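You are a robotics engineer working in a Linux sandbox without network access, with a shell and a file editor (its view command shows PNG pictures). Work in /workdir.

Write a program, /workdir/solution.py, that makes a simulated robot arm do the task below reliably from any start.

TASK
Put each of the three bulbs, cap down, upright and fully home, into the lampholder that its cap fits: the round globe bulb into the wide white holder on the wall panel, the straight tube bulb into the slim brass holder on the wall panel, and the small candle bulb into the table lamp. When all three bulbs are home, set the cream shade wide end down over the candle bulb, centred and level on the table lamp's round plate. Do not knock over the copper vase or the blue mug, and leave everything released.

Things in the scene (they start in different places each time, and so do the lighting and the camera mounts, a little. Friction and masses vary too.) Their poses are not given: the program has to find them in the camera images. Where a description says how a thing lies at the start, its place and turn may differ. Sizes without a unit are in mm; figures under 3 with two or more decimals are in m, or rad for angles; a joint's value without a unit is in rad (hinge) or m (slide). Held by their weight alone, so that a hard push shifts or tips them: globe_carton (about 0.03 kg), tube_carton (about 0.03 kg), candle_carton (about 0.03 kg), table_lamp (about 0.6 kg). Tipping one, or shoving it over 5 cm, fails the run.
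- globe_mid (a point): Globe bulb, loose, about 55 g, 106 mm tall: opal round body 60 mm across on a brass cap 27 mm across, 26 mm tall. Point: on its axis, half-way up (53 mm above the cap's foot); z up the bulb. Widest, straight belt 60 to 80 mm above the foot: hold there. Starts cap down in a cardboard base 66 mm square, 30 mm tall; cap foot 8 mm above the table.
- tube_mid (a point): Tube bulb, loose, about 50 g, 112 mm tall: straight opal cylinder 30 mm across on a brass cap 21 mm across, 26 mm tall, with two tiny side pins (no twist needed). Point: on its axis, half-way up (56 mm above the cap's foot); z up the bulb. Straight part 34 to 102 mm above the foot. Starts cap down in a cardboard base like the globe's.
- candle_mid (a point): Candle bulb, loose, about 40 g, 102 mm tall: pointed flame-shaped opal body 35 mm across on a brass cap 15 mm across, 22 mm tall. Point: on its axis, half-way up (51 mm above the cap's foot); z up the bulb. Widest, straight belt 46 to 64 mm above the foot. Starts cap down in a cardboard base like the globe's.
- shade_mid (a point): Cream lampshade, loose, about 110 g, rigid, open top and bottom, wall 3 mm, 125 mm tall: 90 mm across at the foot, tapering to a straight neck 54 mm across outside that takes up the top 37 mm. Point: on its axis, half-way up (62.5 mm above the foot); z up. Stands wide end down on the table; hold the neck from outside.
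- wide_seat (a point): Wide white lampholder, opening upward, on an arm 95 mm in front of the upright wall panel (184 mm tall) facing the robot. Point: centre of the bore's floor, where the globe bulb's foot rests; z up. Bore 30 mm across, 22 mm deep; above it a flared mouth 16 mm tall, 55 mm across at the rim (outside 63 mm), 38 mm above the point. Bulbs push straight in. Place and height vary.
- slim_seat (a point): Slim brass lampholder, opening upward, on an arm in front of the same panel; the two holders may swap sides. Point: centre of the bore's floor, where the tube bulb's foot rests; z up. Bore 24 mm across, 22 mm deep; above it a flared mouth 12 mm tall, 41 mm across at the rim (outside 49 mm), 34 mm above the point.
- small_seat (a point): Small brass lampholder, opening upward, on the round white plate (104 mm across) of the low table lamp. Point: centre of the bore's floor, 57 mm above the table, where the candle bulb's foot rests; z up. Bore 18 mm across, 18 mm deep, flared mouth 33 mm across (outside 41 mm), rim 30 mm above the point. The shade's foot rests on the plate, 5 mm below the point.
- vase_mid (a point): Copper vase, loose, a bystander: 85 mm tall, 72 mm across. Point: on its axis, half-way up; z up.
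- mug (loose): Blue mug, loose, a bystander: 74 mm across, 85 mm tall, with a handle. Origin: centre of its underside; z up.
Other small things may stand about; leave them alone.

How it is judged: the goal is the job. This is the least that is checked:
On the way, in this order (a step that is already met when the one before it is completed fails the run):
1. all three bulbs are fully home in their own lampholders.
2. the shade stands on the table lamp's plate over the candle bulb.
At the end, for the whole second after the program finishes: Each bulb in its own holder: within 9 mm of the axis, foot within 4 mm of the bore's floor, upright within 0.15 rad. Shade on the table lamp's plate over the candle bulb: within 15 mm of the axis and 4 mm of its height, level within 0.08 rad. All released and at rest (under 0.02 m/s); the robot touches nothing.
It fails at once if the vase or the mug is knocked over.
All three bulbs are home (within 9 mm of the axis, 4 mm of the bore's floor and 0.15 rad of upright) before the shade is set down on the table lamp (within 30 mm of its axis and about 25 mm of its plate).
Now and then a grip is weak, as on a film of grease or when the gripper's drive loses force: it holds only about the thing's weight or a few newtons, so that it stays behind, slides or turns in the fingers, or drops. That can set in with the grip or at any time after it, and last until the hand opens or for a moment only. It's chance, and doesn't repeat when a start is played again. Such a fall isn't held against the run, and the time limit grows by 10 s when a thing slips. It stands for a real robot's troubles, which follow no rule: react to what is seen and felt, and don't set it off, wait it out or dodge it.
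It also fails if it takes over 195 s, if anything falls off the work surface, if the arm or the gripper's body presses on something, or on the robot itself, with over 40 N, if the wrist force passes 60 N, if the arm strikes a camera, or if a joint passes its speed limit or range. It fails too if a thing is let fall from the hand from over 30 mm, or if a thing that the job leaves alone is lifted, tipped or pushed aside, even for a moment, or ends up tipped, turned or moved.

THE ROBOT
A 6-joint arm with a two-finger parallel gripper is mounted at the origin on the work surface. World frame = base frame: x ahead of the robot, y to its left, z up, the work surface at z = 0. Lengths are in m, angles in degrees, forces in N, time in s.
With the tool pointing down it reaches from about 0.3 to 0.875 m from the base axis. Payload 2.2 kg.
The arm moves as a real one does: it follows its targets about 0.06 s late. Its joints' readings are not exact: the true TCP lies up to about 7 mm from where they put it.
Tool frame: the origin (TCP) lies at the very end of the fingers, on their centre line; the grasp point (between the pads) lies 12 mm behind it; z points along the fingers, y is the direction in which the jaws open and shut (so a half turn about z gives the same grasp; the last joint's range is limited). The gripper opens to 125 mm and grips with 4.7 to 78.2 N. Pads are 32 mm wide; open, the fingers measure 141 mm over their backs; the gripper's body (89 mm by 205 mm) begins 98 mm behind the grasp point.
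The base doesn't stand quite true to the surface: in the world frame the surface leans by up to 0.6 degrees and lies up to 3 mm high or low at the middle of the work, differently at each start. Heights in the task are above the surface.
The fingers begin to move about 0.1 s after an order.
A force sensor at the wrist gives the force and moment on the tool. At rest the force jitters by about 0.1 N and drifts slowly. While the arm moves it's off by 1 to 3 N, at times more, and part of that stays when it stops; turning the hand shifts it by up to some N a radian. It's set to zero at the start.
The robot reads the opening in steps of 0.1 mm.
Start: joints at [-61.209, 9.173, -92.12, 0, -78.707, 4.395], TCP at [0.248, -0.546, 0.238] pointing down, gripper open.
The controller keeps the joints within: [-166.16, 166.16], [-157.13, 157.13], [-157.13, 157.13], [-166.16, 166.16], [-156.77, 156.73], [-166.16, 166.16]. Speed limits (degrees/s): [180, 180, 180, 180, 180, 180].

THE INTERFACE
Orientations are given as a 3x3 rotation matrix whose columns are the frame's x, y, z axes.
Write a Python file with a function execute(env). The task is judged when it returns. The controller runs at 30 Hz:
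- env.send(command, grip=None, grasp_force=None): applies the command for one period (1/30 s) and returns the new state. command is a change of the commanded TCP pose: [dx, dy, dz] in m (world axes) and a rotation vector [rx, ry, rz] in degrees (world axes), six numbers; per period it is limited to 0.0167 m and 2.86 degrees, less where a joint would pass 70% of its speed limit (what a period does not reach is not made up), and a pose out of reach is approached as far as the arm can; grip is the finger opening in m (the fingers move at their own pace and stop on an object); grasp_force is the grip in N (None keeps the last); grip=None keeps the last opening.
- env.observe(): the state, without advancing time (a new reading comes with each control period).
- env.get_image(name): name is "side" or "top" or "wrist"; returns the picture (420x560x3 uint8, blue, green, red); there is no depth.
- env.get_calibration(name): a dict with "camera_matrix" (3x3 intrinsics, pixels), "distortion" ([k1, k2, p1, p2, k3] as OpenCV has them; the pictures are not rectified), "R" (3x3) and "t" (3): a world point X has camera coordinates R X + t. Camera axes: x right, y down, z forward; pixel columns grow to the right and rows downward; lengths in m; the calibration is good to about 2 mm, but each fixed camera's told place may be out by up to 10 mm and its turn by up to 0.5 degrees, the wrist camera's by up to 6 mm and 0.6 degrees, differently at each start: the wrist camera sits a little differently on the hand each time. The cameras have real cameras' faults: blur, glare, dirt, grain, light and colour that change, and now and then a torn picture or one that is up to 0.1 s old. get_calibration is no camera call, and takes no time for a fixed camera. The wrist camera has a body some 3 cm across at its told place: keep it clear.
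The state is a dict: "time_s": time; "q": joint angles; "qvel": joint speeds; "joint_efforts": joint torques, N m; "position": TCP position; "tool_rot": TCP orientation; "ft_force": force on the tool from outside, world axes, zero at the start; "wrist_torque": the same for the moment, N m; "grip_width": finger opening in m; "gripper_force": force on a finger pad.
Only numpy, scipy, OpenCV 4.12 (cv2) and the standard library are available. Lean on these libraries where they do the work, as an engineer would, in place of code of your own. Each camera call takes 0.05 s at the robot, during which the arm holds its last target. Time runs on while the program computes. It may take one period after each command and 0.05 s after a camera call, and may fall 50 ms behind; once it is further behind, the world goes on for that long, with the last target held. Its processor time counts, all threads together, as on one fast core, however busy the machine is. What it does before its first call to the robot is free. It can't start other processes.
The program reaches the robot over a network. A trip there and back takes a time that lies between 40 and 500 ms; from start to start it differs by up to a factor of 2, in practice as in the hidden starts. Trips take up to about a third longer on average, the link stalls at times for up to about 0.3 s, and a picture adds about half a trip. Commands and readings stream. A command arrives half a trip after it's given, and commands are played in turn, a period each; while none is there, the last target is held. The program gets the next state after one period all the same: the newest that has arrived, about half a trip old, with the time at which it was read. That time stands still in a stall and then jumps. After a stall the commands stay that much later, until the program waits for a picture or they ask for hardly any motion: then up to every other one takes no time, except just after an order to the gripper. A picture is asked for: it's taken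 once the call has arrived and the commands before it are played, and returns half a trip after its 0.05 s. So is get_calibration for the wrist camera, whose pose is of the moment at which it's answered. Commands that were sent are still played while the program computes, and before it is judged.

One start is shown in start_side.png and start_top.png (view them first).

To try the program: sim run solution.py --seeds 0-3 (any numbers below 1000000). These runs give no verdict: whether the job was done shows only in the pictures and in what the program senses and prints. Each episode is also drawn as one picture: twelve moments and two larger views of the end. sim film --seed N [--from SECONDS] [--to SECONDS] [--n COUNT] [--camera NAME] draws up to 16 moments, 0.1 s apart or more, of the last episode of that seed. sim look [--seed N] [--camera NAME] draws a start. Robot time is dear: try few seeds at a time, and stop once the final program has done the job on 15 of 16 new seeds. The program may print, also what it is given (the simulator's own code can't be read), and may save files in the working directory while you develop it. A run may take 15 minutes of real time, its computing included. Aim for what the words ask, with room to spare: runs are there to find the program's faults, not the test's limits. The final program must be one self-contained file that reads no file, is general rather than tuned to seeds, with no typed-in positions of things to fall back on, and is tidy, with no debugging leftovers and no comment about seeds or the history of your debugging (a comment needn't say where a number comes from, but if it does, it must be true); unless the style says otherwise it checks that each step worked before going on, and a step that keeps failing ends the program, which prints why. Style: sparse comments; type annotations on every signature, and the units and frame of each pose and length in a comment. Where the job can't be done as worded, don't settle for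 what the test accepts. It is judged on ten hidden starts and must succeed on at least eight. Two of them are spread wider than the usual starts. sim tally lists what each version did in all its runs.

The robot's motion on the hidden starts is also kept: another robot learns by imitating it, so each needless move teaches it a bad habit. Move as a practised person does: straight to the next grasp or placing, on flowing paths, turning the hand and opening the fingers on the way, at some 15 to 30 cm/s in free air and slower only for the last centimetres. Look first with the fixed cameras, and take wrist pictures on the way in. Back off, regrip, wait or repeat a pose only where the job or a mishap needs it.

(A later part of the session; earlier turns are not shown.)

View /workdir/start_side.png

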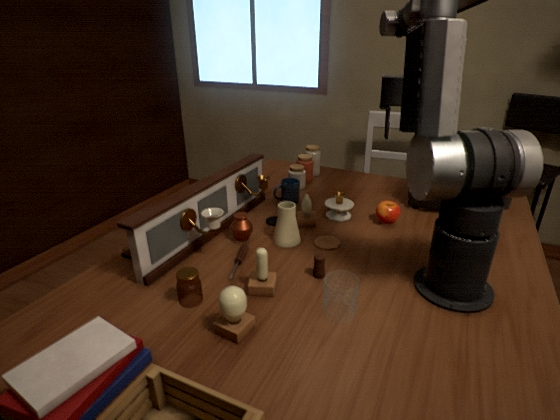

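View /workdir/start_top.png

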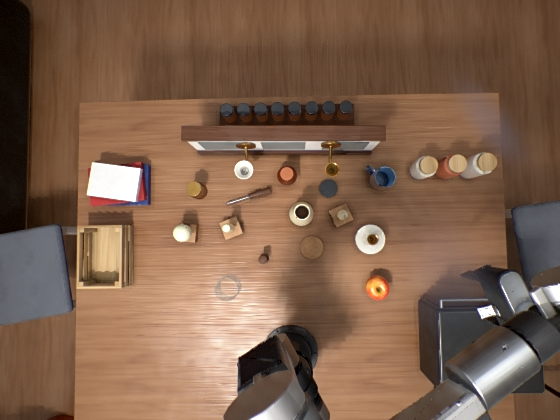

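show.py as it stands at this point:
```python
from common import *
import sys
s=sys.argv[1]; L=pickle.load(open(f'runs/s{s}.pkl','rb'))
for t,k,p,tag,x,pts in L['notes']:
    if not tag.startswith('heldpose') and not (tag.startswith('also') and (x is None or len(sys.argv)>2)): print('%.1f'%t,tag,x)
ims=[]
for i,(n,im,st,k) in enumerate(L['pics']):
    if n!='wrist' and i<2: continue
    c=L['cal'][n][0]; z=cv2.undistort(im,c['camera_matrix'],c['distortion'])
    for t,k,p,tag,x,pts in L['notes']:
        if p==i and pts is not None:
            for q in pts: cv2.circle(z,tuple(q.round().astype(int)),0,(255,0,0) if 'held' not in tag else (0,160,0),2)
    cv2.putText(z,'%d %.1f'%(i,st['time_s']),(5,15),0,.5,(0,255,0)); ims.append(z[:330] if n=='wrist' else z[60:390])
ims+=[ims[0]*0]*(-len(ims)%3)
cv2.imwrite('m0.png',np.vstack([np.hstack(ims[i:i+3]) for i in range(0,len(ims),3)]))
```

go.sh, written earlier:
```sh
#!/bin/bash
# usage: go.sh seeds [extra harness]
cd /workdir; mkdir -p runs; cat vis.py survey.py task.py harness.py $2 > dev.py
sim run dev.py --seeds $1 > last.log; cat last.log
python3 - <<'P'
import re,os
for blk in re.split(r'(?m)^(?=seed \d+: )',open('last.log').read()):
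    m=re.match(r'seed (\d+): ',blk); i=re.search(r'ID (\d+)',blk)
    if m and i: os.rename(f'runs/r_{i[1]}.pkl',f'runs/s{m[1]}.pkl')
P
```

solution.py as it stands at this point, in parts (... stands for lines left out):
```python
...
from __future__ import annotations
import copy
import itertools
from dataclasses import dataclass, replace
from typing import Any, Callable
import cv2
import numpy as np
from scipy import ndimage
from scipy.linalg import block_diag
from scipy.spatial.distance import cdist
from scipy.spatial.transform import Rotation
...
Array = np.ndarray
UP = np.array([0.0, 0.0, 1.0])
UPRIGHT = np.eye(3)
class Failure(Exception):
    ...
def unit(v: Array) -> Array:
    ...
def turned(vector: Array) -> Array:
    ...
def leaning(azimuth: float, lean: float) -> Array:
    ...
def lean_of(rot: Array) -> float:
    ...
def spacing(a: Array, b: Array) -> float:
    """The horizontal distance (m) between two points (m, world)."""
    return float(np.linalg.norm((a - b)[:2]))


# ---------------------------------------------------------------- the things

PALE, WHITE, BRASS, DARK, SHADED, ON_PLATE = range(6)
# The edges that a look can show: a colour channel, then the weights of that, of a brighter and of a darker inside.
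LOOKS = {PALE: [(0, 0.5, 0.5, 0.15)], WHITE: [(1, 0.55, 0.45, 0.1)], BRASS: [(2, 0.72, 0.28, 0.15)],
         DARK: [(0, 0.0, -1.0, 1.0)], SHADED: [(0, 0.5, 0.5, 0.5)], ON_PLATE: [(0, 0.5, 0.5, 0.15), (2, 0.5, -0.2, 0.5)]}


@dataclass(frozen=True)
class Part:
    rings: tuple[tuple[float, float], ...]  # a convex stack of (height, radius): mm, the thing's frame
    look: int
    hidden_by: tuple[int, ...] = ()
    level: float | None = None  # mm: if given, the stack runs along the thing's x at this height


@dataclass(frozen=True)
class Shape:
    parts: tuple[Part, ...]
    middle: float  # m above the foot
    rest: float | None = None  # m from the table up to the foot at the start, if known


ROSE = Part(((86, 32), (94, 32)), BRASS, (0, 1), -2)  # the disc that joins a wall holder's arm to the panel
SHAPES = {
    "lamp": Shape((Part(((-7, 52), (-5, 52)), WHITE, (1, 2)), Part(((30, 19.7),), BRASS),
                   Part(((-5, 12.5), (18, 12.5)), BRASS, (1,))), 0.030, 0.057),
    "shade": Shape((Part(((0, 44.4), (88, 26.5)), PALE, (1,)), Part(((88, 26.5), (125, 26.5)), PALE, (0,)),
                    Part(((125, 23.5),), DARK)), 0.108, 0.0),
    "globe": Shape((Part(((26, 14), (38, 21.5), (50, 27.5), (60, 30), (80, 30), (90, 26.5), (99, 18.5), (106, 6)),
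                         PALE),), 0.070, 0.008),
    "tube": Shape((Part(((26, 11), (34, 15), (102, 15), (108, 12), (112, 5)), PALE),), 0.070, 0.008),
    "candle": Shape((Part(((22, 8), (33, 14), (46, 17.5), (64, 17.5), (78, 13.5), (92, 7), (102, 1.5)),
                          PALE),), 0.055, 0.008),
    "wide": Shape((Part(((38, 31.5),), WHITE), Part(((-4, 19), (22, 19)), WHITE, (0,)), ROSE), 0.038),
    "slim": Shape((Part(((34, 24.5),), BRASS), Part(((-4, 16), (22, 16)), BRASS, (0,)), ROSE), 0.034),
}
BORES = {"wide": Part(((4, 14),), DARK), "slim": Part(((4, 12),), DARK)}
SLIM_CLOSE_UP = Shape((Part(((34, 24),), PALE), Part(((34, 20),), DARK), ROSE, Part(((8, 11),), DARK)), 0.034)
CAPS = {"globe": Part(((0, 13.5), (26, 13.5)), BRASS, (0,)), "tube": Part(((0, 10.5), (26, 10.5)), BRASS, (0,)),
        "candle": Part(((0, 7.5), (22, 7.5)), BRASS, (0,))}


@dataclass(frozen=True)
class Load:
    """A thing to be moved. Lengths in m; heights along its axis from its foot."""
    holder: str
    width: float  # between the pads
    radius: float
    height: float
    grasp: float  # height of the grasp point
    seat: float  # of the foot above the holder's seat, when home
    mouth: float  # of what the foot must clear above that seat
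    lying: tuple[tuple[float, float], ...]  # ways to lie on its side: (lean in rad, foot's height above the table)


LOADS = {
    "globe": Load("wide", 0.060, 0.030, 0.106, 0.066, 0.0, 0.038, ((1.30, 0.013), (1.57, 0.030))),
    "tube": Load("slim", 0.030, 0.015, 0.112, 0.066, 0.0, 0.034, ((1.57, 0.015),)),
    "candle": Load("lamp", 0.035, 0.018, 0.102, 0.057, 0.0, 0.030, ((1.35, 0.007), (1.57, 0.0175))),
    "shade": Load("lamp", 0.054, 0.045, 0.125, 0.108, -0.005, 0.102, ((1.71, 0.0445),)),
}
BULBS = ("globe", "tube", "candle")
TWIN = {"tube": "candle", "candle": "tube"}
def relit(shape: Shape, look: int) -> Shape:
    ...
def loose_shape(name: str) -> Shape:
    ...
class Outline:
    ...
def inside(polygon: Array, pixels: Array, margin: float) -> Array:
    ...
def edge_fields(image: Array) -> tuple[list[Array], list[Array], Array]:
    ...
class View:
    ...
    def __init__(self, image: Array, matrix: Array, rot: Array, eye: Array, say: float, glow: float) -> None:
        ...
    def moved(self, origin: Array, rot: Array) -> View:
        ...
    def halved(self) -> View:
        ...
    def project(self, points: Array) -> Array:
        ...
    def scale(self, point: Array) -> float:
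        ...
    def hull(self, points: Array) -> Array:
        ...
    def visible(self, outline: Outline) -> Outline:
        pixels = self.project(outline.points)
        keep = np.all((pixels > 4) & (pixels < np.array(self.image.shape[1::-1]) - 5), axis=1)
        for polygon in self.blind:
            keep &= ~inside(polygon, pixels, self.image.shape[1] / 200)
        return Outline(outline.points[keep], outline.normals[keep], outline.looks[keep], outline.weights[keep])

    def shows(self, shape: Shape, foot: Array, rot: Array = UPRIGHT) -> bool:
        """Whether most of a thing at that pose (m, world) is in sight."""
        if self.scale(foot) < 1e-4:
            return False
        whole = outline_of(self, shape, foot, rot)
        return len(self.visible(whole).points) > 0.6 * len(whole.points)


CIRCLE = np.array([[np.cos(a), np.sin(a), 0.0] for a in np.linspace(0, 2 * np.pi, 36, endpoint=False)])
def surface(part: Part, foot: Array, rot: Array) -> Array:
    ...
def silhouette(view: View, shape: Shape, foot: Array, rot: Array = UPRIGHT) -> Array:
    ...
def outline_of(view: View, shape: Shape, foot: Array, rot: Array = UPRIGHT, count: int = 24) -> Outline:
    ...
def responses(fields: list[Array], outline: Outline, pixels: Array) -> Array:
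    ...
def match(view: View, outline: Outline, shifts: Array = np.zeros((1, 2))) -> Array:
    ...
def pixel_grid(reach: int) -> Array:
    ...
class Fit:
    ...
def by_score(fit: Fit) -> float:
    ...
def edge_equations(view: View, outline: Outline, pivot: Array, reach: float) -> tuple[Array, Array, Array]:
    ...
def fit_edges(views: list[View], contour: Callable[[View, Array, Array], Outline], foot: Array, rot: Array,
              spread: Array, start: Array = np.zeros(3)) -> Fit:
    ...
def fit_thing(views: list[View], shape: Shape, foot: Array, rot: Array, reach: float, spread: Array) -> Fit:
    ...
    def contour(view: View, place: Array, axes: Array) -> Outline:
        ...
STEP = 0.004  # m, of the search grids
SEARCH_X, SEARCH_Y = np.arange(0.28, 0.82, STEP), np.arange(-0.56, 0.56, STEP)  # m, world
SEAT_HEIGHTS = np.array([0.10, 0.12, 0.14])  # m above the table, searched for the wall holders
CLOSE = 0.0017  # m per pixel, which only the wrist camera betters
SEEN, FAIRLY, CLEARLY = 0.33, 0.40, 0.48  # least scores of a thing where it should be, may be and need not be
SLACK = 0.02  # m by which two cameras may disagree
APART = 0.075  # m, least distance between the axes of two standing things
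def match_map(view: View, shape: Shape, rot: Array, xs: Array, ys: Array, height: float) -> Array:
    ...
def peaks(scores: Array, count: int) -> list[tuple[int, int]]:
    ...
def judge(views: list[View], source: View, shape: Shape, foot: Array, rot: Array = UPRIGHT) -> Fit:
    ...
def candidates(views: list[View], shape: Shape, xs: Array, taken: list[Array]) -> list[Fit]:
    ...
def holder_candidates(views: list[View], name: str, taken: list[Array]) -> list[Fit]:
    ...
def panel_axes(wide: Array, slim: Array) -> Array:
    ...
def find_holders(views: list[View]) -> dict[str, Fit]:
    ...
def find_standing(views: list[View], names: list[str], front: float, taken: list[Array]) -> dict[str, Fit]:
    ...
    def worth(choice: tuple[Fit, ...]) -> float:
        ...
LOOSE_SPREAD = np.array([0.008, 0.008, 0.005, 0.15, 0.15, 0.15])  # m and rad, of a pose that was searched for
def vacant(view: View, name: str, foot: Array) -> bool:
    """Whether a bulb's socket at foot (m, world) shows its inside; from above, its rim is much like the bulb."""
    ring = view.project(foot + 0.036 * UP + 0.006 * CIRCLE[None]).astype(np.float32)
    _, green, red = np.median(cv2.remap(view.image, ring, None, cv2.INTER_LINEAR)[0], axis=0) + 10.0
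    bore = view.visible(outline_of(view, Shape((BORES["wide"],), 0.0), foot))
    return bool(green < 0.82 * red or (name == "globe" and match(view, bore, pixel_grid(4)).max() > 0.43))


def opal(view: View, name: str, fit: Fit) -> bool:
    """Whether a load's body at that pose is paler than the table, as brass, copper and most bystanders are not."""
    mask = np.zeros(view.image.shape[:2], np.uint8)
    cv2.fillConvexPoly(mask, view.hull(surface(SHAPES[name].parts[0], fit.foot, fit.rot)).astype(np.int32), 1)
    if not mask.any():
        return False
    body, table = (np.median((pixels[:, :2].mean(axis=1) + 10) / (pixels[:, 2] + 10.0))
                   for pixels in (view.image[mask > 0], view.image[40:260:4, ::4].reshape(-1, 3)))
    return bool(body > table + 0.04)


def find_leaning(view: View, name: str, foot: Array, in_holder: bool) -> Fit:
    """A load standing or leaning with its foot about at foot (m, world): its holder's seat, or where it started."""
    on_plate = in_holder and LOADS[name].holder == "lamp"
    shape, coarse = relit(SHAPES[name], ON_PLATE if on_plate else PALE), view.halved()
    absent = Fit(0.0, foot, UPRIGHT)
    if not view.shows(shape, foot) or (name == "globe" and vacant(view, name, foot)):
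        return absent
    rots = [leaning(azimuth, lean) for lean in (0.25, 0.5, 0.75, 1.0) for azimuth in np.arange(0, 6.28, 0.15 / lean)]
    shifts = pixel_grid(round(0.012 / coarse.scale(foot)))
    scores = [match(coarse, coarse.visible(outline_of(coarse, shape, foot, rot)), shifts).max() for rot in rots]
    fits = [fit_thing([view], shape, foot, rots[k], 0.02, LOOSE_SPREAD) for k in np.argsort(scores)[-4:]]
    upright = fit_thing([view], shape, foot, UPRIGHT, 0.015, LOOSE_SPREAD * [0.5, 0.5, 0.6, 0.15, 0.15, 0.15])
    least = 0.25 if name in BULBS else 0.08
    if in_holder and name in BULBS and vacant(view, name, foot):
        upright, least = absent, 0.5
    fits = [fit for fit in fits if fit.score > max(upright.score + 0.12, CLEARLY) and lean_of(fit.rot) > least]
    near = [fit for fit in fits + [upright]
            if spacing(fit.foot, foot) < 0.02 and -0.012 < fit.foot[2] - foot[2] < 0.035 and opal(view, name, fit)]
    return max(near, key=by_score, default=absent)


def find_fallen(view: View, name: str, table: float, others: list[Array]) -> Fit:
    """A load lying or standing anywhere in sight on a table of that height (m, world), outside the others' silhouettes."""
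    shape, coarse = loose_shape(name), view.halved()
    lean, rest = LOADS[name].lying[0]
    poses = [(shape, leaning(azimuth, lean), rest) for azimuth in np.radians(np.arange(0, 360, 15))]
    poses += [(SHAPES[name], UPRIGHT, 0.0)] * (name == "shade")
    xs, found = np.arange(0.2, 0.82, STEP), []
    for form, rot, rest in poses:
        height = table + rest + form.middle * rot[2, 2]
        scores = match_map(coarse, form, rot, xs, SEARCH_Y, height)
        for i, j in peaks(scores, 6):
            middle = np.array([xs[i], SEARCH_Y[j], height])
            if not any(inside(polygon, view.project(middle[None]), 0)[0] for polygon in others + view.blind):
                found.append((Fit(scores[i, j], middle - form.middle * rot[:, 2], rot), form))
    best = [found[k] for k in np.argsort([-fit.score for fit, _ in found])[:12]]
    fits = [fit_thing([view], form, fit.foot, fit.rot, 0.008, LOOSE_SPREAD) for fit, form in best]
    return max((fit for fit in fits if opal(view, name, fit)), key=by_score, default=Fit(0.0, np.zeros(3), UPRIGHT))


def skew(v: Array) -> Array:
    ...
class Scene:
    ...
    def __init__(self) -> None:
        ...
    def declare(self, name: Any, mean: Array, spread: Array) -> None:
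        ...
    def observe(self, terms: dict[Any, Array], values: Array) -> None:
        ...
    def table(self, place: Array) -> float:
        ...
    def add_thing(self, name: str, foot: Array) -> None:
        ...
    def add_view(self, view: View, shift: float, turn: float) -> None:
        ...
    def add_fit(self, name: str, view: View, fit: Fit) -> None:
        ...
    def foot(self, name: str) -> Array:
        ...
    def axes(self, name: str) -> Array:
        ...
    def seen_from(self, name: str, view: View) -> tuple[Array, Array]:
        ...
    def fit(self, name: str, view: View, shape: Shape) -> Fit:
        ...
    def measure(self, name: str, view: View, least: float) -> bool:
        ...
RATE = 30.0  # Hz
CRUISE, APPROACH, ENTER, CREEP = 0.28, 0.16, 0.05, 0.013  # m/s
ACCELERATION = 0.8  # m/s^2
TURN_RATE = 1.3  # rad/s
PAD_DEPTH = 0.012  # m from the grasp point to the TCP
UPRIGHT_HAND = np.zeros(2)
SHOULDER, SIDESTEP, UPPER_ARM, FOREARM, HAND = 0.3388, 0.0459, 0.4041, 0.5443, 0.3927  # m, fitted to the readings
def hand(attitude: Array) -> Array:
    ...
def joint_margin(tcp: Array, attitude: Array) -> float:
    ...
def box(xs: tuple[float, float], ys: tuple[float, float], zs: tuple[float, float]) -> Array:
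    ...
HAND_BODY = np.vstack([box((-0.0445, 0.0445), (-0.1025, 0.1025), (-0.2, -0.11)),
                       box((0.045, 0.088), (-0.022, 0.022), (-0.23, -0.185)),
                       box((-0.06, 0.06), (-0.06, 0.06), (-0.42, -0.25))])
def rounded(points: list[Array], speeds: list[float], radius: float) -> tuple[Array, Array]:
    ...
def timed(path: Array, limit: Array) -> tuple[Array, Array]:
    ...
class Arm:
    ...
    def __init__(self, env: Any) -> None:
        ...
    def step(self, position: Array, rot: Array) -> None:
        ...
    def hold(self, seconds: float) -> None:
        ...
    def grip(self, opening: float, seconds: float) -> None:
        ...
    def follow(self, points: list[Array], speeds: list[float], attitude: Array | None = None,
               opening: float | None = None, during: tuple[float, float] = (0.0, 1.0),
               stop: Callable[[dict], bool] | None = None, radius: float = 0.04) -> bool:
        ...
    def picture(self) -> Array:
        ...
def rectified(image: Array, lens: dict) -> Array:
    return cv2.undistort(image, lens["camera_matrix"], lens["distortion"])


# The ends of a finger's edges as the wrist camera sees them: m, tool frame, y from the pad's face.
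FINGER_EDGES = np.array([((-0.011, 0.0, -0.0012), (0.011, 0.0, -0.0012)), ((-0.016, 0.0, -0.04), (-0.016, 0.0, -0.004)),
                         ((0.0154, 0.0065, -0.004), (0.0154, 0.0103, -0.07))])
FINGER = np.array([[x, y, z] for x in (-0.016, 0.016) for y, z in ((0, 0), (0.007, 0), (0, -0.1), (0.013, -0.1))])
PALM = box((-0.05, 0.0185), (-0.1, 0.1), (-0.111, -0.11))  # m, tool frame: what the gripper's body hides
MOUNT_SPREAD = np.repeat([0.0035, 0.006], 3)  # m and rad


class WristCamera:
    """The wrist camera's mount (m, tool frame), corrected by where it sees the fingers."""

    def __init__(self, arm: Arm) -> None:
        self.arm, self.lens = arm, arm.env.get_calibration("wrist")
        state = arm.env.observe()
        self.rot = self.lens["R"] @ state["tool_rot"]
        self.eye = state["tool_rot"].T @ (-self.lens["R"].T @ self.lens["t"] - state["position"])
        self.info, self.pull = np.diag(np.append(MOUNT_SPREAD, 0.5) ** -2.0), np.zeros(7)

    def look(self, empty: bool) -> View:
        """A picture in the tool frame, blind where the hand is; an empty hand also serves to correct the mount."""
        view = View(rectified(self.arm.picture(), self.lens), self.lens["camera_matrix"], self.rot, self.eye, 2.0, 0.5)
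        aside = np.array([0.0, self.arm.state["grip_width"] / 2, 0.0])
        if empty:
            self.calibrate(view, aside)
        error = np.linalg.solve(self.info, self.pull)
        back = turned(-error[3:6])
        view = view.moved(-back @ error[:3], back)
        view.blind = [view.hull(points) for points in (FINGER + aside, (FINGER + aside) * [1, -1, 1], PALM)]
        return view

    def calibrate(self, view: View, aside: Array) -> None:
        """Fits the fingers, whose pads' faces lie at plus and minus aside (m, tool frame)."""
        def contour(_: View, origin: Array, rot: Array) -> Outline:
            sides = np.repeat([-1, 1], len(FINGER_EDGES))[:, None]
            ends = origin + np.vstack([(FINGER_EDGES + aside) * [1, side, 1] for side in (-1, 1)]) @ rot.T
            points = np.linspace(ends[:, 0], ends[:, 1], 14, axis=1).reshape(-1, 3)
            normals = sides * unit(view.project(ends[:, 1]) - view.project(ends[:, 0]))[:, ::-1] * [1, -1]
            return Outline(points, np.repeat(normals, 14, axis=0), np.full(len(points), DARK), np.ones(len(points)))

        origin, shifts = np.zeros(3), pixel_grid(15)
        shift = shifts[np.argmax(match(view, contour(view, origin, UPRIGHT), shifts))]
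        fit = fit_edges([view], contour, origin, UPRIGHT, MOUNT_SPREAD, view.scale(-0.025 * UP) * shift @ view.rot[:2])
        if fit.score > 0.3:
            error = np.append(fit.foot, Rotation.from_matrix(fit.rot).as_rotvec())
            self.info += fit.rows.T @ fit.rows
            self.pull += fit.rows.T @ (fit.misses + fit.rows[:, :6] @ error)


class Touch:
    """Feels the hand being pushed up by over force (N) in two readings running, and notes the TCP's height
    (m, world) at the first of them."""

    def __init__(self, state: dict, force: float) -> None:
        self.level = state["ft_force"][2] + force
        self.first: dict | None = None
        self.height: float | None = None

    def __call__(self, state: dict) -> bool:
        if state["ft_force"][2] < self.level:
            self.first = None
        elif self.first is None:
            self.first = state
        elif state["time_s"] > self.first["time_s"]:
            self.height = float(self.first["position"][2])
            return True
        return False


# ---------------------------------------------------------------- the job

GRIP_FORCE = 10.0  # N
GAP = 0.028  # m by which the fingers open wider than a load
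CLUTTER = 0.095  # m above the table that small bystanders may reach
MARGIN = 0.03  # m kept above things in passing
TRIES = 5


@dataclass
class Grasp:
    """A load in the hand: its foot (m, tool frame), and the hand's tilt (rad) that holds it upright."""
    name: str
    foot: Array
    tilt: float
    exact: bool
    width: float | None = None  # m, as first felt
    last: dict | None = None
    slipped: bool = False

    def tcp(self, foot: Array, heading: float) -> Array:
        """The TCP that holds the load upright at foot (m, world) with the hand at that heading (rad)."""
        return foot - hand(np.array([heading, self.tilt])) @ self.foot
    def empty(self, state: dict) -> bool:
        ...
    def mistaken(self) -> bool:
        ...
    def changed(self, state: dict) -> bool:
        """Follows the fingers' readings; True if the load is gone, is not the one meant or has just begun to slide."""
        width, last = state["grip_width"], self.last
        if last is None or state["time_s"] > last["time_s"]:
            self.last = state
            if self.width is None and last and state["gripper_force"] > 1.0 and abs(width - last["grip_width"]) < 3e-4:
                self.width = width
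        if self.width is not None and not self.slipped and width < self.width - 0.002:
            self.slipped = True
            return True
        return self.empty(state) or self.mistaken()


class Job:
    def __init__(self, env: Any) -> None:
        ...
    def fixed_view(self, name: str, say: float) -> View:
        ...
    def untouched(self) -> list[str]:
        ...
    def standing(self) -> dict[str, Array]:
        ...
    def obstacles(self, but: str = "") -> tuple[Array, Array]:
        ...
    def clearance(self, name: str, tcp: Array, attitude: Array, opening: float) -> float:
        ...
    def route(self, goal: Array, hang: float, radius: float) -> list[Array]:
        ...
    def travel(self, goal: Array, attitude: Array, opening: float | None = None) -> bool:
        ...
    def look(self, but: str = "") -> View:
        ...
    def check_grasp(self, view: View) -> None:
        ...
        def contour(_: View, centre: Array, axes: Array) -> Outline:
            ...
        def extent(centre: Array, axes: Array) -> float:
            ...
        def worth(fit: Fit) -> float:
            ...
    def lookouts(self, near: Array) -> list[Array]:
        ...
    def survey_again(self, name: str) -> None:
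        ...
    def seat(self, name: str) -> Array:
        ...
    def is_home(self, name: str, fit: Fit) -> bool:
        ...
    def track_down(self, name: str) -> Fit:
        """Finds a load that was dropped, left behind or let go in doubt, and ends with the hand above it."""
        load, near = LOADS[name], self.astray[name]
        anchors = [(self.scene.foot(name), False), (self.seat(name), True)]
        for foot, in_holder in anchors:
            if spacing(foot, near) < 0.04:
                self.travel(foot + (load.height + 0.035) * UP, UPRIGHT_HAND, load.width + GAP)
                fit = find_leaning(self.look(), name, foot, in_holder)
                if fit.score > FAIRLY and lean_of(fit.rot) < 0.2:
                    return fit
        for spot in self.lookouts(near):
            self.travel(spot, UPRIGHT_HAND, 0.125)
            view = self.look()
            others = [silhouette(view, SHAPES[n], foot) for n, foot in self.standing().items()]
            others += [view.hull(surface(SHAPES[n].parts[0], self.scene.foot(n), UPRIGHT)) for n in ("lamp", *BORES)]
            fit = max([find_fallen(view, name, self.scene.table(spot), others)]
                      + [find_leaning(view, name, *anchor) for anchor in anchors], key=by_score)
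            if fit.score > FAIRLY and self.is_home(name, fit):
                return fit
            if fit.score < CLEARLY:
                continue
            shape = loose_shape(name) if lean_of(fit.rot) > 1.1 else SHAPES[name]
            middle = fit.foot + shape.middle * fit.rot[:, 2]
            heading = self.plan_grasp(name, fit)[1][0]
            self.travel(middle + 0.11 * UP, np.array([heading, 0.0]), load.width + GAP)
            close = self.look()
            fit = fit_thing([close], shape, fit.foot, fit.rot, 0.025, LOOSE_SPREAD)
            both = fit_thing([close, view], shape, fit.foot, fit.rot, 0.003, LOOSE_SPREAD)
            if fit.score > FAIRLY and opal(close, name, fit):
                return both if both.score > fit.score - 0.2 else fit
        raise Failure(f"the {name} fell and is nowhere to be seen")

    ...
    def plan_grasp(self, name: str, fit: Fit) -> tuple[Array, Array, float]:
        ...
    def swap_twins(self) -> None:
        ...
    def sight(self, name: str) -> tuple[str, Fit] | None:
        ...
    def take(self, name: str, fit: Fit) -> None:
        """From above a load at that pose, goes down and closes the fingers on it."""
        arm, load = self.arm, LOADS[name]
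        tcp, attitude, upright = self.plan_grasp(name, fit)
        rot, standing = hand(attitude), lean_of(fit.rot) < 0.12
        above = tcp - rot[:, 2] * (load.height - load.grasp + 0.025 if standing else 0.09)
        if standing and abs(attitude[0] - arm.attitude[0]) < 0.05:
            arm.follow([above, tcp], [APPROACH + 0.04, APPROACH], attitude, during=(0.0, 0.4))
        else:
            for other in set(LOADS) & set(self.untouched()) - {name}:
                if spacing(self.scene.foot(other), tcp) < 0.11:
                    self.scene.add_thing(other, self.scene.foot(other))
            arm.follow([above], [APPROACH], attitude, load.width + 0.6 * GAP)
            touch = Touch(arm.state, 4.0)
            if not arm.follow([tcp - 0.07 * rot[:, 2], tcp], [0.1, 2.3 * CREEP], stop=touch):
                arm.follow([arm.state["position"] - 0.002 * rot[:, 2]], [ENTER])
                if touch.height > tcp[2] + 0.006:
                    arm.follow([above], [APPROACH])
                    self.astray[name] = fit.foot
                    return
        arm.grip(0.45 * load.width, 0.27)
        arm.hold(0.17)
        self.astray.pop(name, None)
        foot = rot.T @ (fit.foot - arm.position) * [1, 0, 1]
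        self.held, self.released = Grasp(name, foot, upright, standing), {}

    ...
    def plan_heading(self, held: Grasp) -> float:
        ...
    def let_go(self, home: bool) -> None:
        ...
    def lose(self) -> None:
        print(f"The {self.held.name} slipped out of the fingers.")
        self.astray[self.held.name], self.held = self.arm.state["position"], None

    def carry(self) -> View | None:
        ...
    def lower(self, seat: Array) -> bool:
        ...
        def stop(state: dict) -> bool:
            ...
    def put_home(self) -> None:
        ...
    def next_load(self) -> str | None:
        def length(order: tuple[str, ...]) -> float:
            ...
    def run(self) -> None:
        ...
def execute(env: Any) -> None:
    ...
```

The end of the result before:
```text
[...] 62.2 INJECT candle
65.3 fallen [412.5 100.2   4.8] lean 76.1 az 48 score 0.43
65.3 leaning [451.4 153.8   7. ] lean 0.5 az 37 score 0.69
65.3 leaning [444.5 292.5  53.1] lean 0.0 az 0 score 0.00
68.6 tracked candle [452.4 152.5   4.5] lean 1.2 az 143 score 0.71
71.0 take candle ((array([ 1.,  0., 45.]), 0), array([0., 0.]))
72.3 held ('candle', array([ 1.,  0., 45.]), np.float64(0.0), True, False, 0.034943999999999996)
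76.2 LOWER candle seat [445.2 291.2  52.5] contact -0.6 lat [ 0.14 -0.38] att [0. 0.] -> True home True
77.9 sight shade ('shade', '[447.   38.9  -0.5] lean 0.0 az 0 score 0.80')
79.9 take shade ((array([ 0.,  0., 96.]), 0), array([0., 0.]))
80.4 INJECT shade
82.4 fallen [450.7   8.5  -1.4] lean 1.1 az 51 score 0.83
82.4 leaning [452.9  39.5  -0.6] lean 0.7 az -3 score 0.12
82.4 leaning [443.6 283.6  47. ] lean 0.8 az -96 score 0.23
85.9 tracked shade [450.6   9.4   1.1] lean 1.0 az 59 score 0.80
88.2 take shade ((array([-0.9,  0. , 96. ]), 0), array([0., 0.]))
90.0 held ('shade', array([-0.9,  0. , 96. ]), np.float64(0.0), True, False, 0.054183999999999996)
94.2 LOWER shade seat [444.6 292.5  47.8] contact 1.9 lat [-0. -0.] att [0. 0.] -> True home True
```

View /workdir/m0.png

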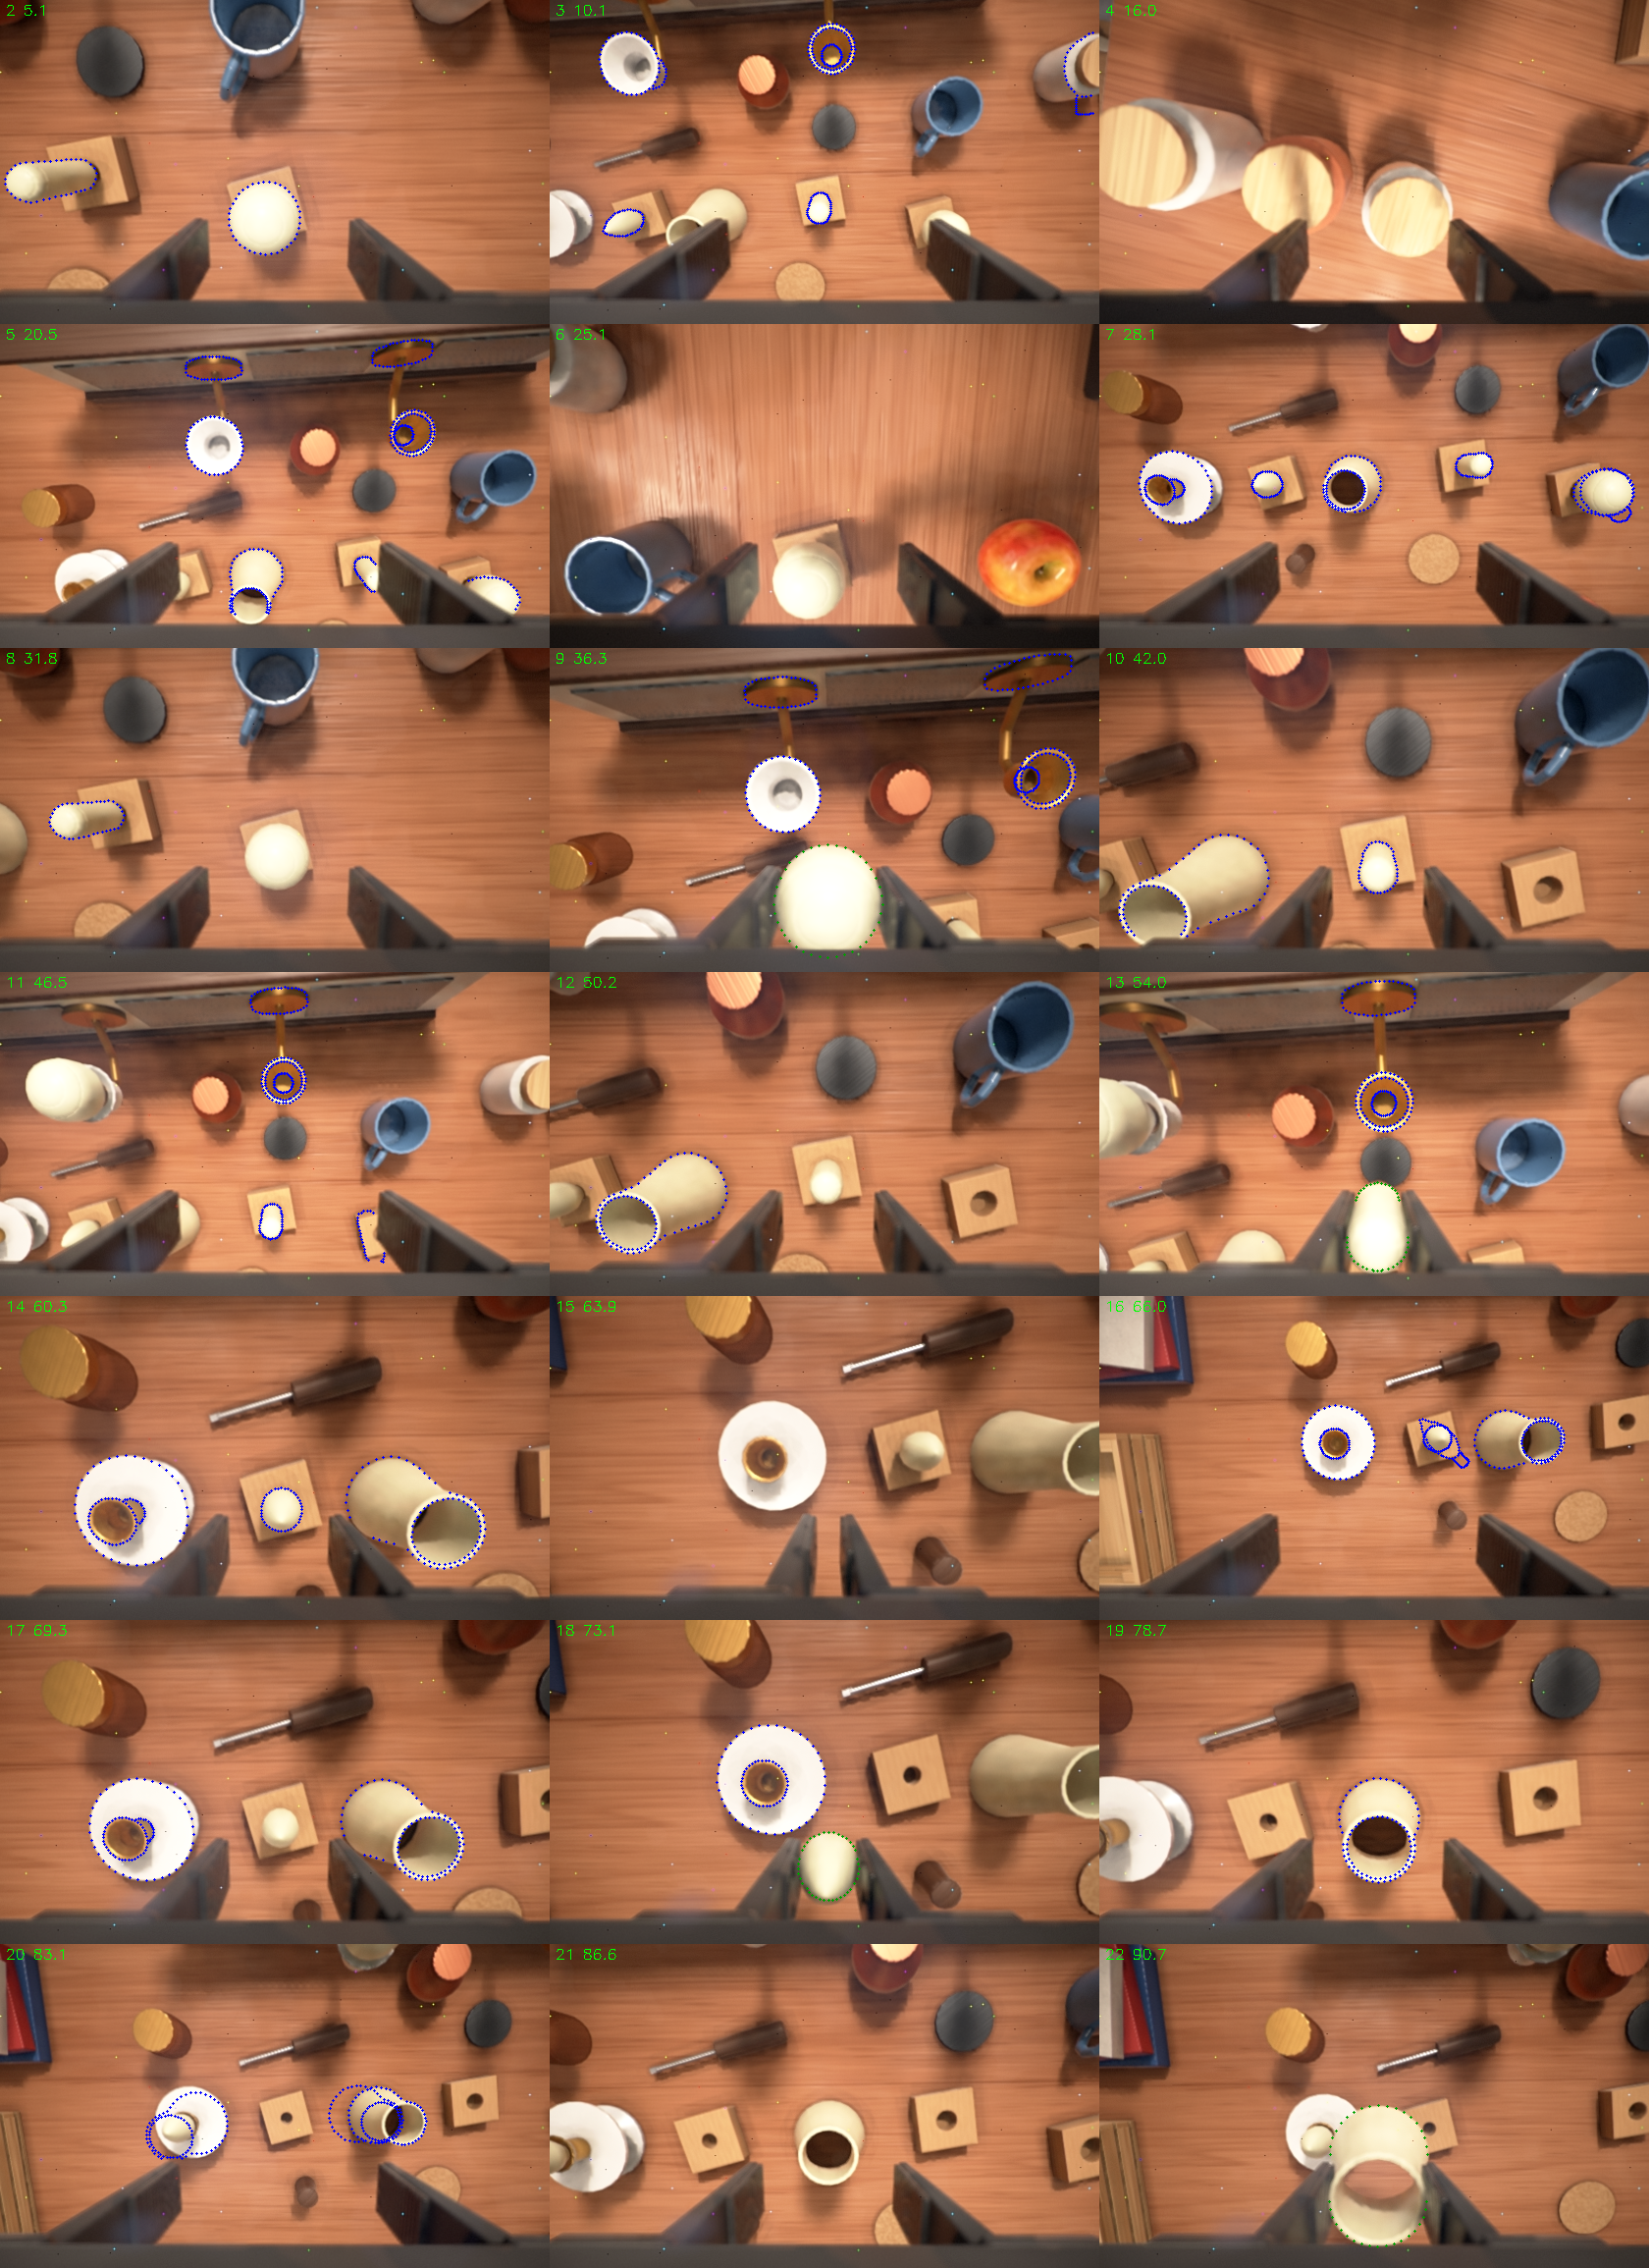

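```bash
cd /workdir && export OMP_NUM_THREADS=1 OPENBLAS_NUM_THREADS=1; cp runs/s41.pkl old/d41.pkl; python3 - <<'P'
s=open('solution.py').read()
def rep(a,b):
    global s
    assert s.count(a)==1,(s.count(a),a); s=s.replace(a,b)
rep('''    def shows(self, shape: Shape, foot: Array, rot: Array = UPRIGHT) -> bool:
        """Whether most of a thing at that pose (m, world) is in sight."""''','''    def shows(self, shape: Shape, foot: Array, rot: Array = UPRIGHT, share: float = 0.6) -> bool:
        """Whether over that share of a thing at that pose (m, world) is in sight."""''')
rep("> 0.6 * len(whole.points)","> share * len(whole.points)")
a=s.index("def opal("); b=s.index("def find_leaning(")
s=s[:a]+'''def opal(view: View, name: str, fit: Fit) -> bool:
    """Whether a load's body at that pose is paler than the table, as cardboard and most bystanders are not."""
    mask = np.zeros(view.image.shape[:2], np.uint8)
    cv2.fillConvexPoly(mask, view.hull(surface(SHAPES[name].parts[0], fit.foot, fit.rot)).astype(np.int32), 1)
    if not mask.any():
        return False
    body, table = (np.median((pixels[:, :2].mean(axis=1) + 10) / (pixels[:, 2] + 10.0))
                   for pixels in (view.image[mask > 0], view.image[40:260:4, ::4].reshape(-1, 3)))
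    return bool(body > table + (0.09 if lean_of(fit.rot) > 0.25 else 0.04))


'''+s[b:]
a=s.index("def find_fallen("); b=s.index("def skew(")
s=s[:a]+'''def find_fallen(view: View, name: str, near: Array, others: list[Array]) -> Fit:
    """A load on the table, outside the others' silhouettes; it scores less the further it lies from the point of the
    table that it fell above (near: m, world)."""
    shape, coarse = loose_shape(name), view.halved()
    poses = [(shape, leaning(azimuth, LOADS[name].lean), LOADS[name].rest) for azimuth in np.radians(np.arange(0, 360, 15))]
    poses += [(SHAPES[name], UPRIGHT, 0.0)] * (name == "shade")
    xs, found = np.arange(0.2, 0.82, STEP), []
    for form, rot, rest in poses:
        height = near[2] + rest + form.middle * rot[2, 2]
        scores = match_map(coarse, form, rot, xs, SEARCH_Y, height)
        for i, j in peaks(scores, 6):
            middle = np.array([xs[i], SEARCH_Y[j], height])
            if not any(inside(polygon, view.project(middle[None]), 0)[0] for polygon in others + view.blind):
                found.append((Fit(scores[i, j], middle - form.middle * rot[:, 2], rot), form))
    best = Fit(0.0, near, UPRIGHT)
    for k in np.argsort([-rough.score for rough, _ in found])[:12]:
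        rough, form = found[k]
        fit = fit_thing([view], form, rough.foot, rough.rot, 0.008, LOOSE_SPREAD)
        fit.score -= 0.4 * max(spacing(fit.foot, near) - 0.12, 0.0)
        if fit.score > best.score and view.shows(form, fit.foot, fit.rot, 0.85) and opal(view, name, fit):
            best = fit
    return best


'''+s[b:]
rep('''    lying: tuple[tuple[float, float], ...]  # ways to lie on its side: (lean in rad, foot's height above the table)
''','''    lean: float  # rad, when it lies on its side
    rest: float  # of the foot above the table, when it lies on its side
''')
rep("((1.30, 0.013), (1.57, 0.030)))","1.30, 0.013)"); rep("((1.57, 0.015),))","1.57, 0.015)"); rep("((1.35, 0.007), (1.57, 0.0175)))","1.35, 0.007)"); rep("((1.71, 0.0445),))","1.71, 0.0445)")
rep("find_fallen(view, name, self.scene.table(spot), others)","find_fallen(view, name, np.append(near[:2], self.scene.table(near)), others)")
rep('''    """A load in the hand: its foot (m, tool frame), and the hand's tilt (rad) that holds it upright."""
    name: str
    foot: Array
    tilt: float
    exact: bool
''','''    """A load in the hand: its foot (m, tool frame), and the hand's tilt (rad) that holds it upright."""
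    name: str
    foot: Array
    tilt: float
    exact: bool
    firm_at: Array  # the TCP when the load was last felt between the pads: m, world
''')
rep('''        if self.width is not None and not self.slipped and width < self.width - 0.002:''','''        if self.width is not None and state["gripper_force"] > 0.1 and width > self.width - 0.002:
            self.firm_at = state["position"]
        if self.width is not None and not self.slipped and width < self.width - 0.002:''')
rep("Grasp(name, foot, upright, standing), {}","Grasp(name, foot, upright, standing, arm.position), {}")
rep("self.held = self.arm.state[\"position\"], None","self.held = self.held.firm_at, None")
open('solution.py','w').write(s)
P
echo '{"tube":[0.16,8],"globe":[0.16,8],"shade":[0.17,8],"doubt":["candle"]}' > plan.json; ./go.sh 42 inject.py; python3 show.py 42 q
```

View /workdir/m0.png

```text
seed 42: stopped at 77.05 s: the force at the wrist passed 60 N (77.05 s, 4.88 s of it while the program computed)
  peaks (forces smoothed over 0.04 s; joint_speed as a share of its limit): {'wrist_N': 60.83, 'joint_speed': 0.42}
  printed:
    The tube slipped out of the fingers.
    The globe slipped out of the fingers.
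    ID 16741876
seed 42 drawn, picture: /workdir/pics/film_57_42.png
1 run
0.0 survey {'lamp': [440.0, 119.0, 57.0], 'shade': [496.0, 307.0, -0.0], 'globe': [507.0, -344.0, 9.0], 'tube': [447.0, -176.0, 8.0], 'candle': [480.0, -13.0, 8.0], 'wide': [632.0, 65.0, 135.0], 'slim': [624.0, -169.0, 139.0]}
4.3 sight tube ('tube', '[ 437.7 -163.5    9.2] lean 0.0 az 0 score 0.80')
6.4 take tube ((array([ 0.,  0., 54.]), 0), array([0., 0.]))
7.3 INJECT tube
9.9 leaning [ 435.8 -162.3    8.8] lean 1.4 az 84 score 0.33
11.9 fallen [ 449.8 -208.4   13.5] lean 91.0 az 13 score 0.81
11.9 leaning [ 446.5 -168.6    8.1] lean 21.3 az 145 score 0.49
11.9 leaning [ 615.7 -160.5  135.8] lean 0.0 az 0 score 0.00
17.9 tracked tube [ 449.5 -210.     4.8] lean 83.6 az 13 score 0.78
25.6 take tube ((array([-64.5,   0. ,   9.1]), 78), array([13., -6.]))
35.4 held ('tube', array([-56.9,   0. ,  21.9]), np.float64(62.9), False, False, 0.02964)
39.7 LOWER tube seat [ 615.8 -152.9  133. ] contact 30.4 lat [ 0.15 -0.07] att [60. 63.] -> False home False
40.3 held ('tube', array([-50.6,   0. ,  -4.4]), np.float64(82.9), False, False, 0.02964)
45.4 LOWER tube seat [ 618.6 -152.4  132.9] contact -2.4 lat [-0.19  0.09] att [60. 83.] -> True home False
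59.5 leaning [ 617.4 -153.2  133.1] lean 0.8 az -41 score 0.82
59.5 tracked tube [ 617.4 -153.2  133.1] lean 0.8 az -41 score 0.82
61.9 sight globe ('globe', '[ 498.1 -331.4    8.6] lean 0.0 az 0 score 0.77')
63.9 take globe ((array([ 0.,  0., 54.]), 0), array([0., 0.]))
64.9 INJECT globe
67.6 fallen [ 500.8 -164.5   10.3] lean 72.6 az 131 score 0.76
67.6 leaning [ 499.8 -331.6    8.1] lean 0.0 az 0 score 0.00
67.6 leaning [621.8  75.6 131.1] lean 0.0 az 0 score 0.00
72.7 tracked globe [ 500.4 -165.8   10.4] lean 73.1 az 132 score 0.70
```

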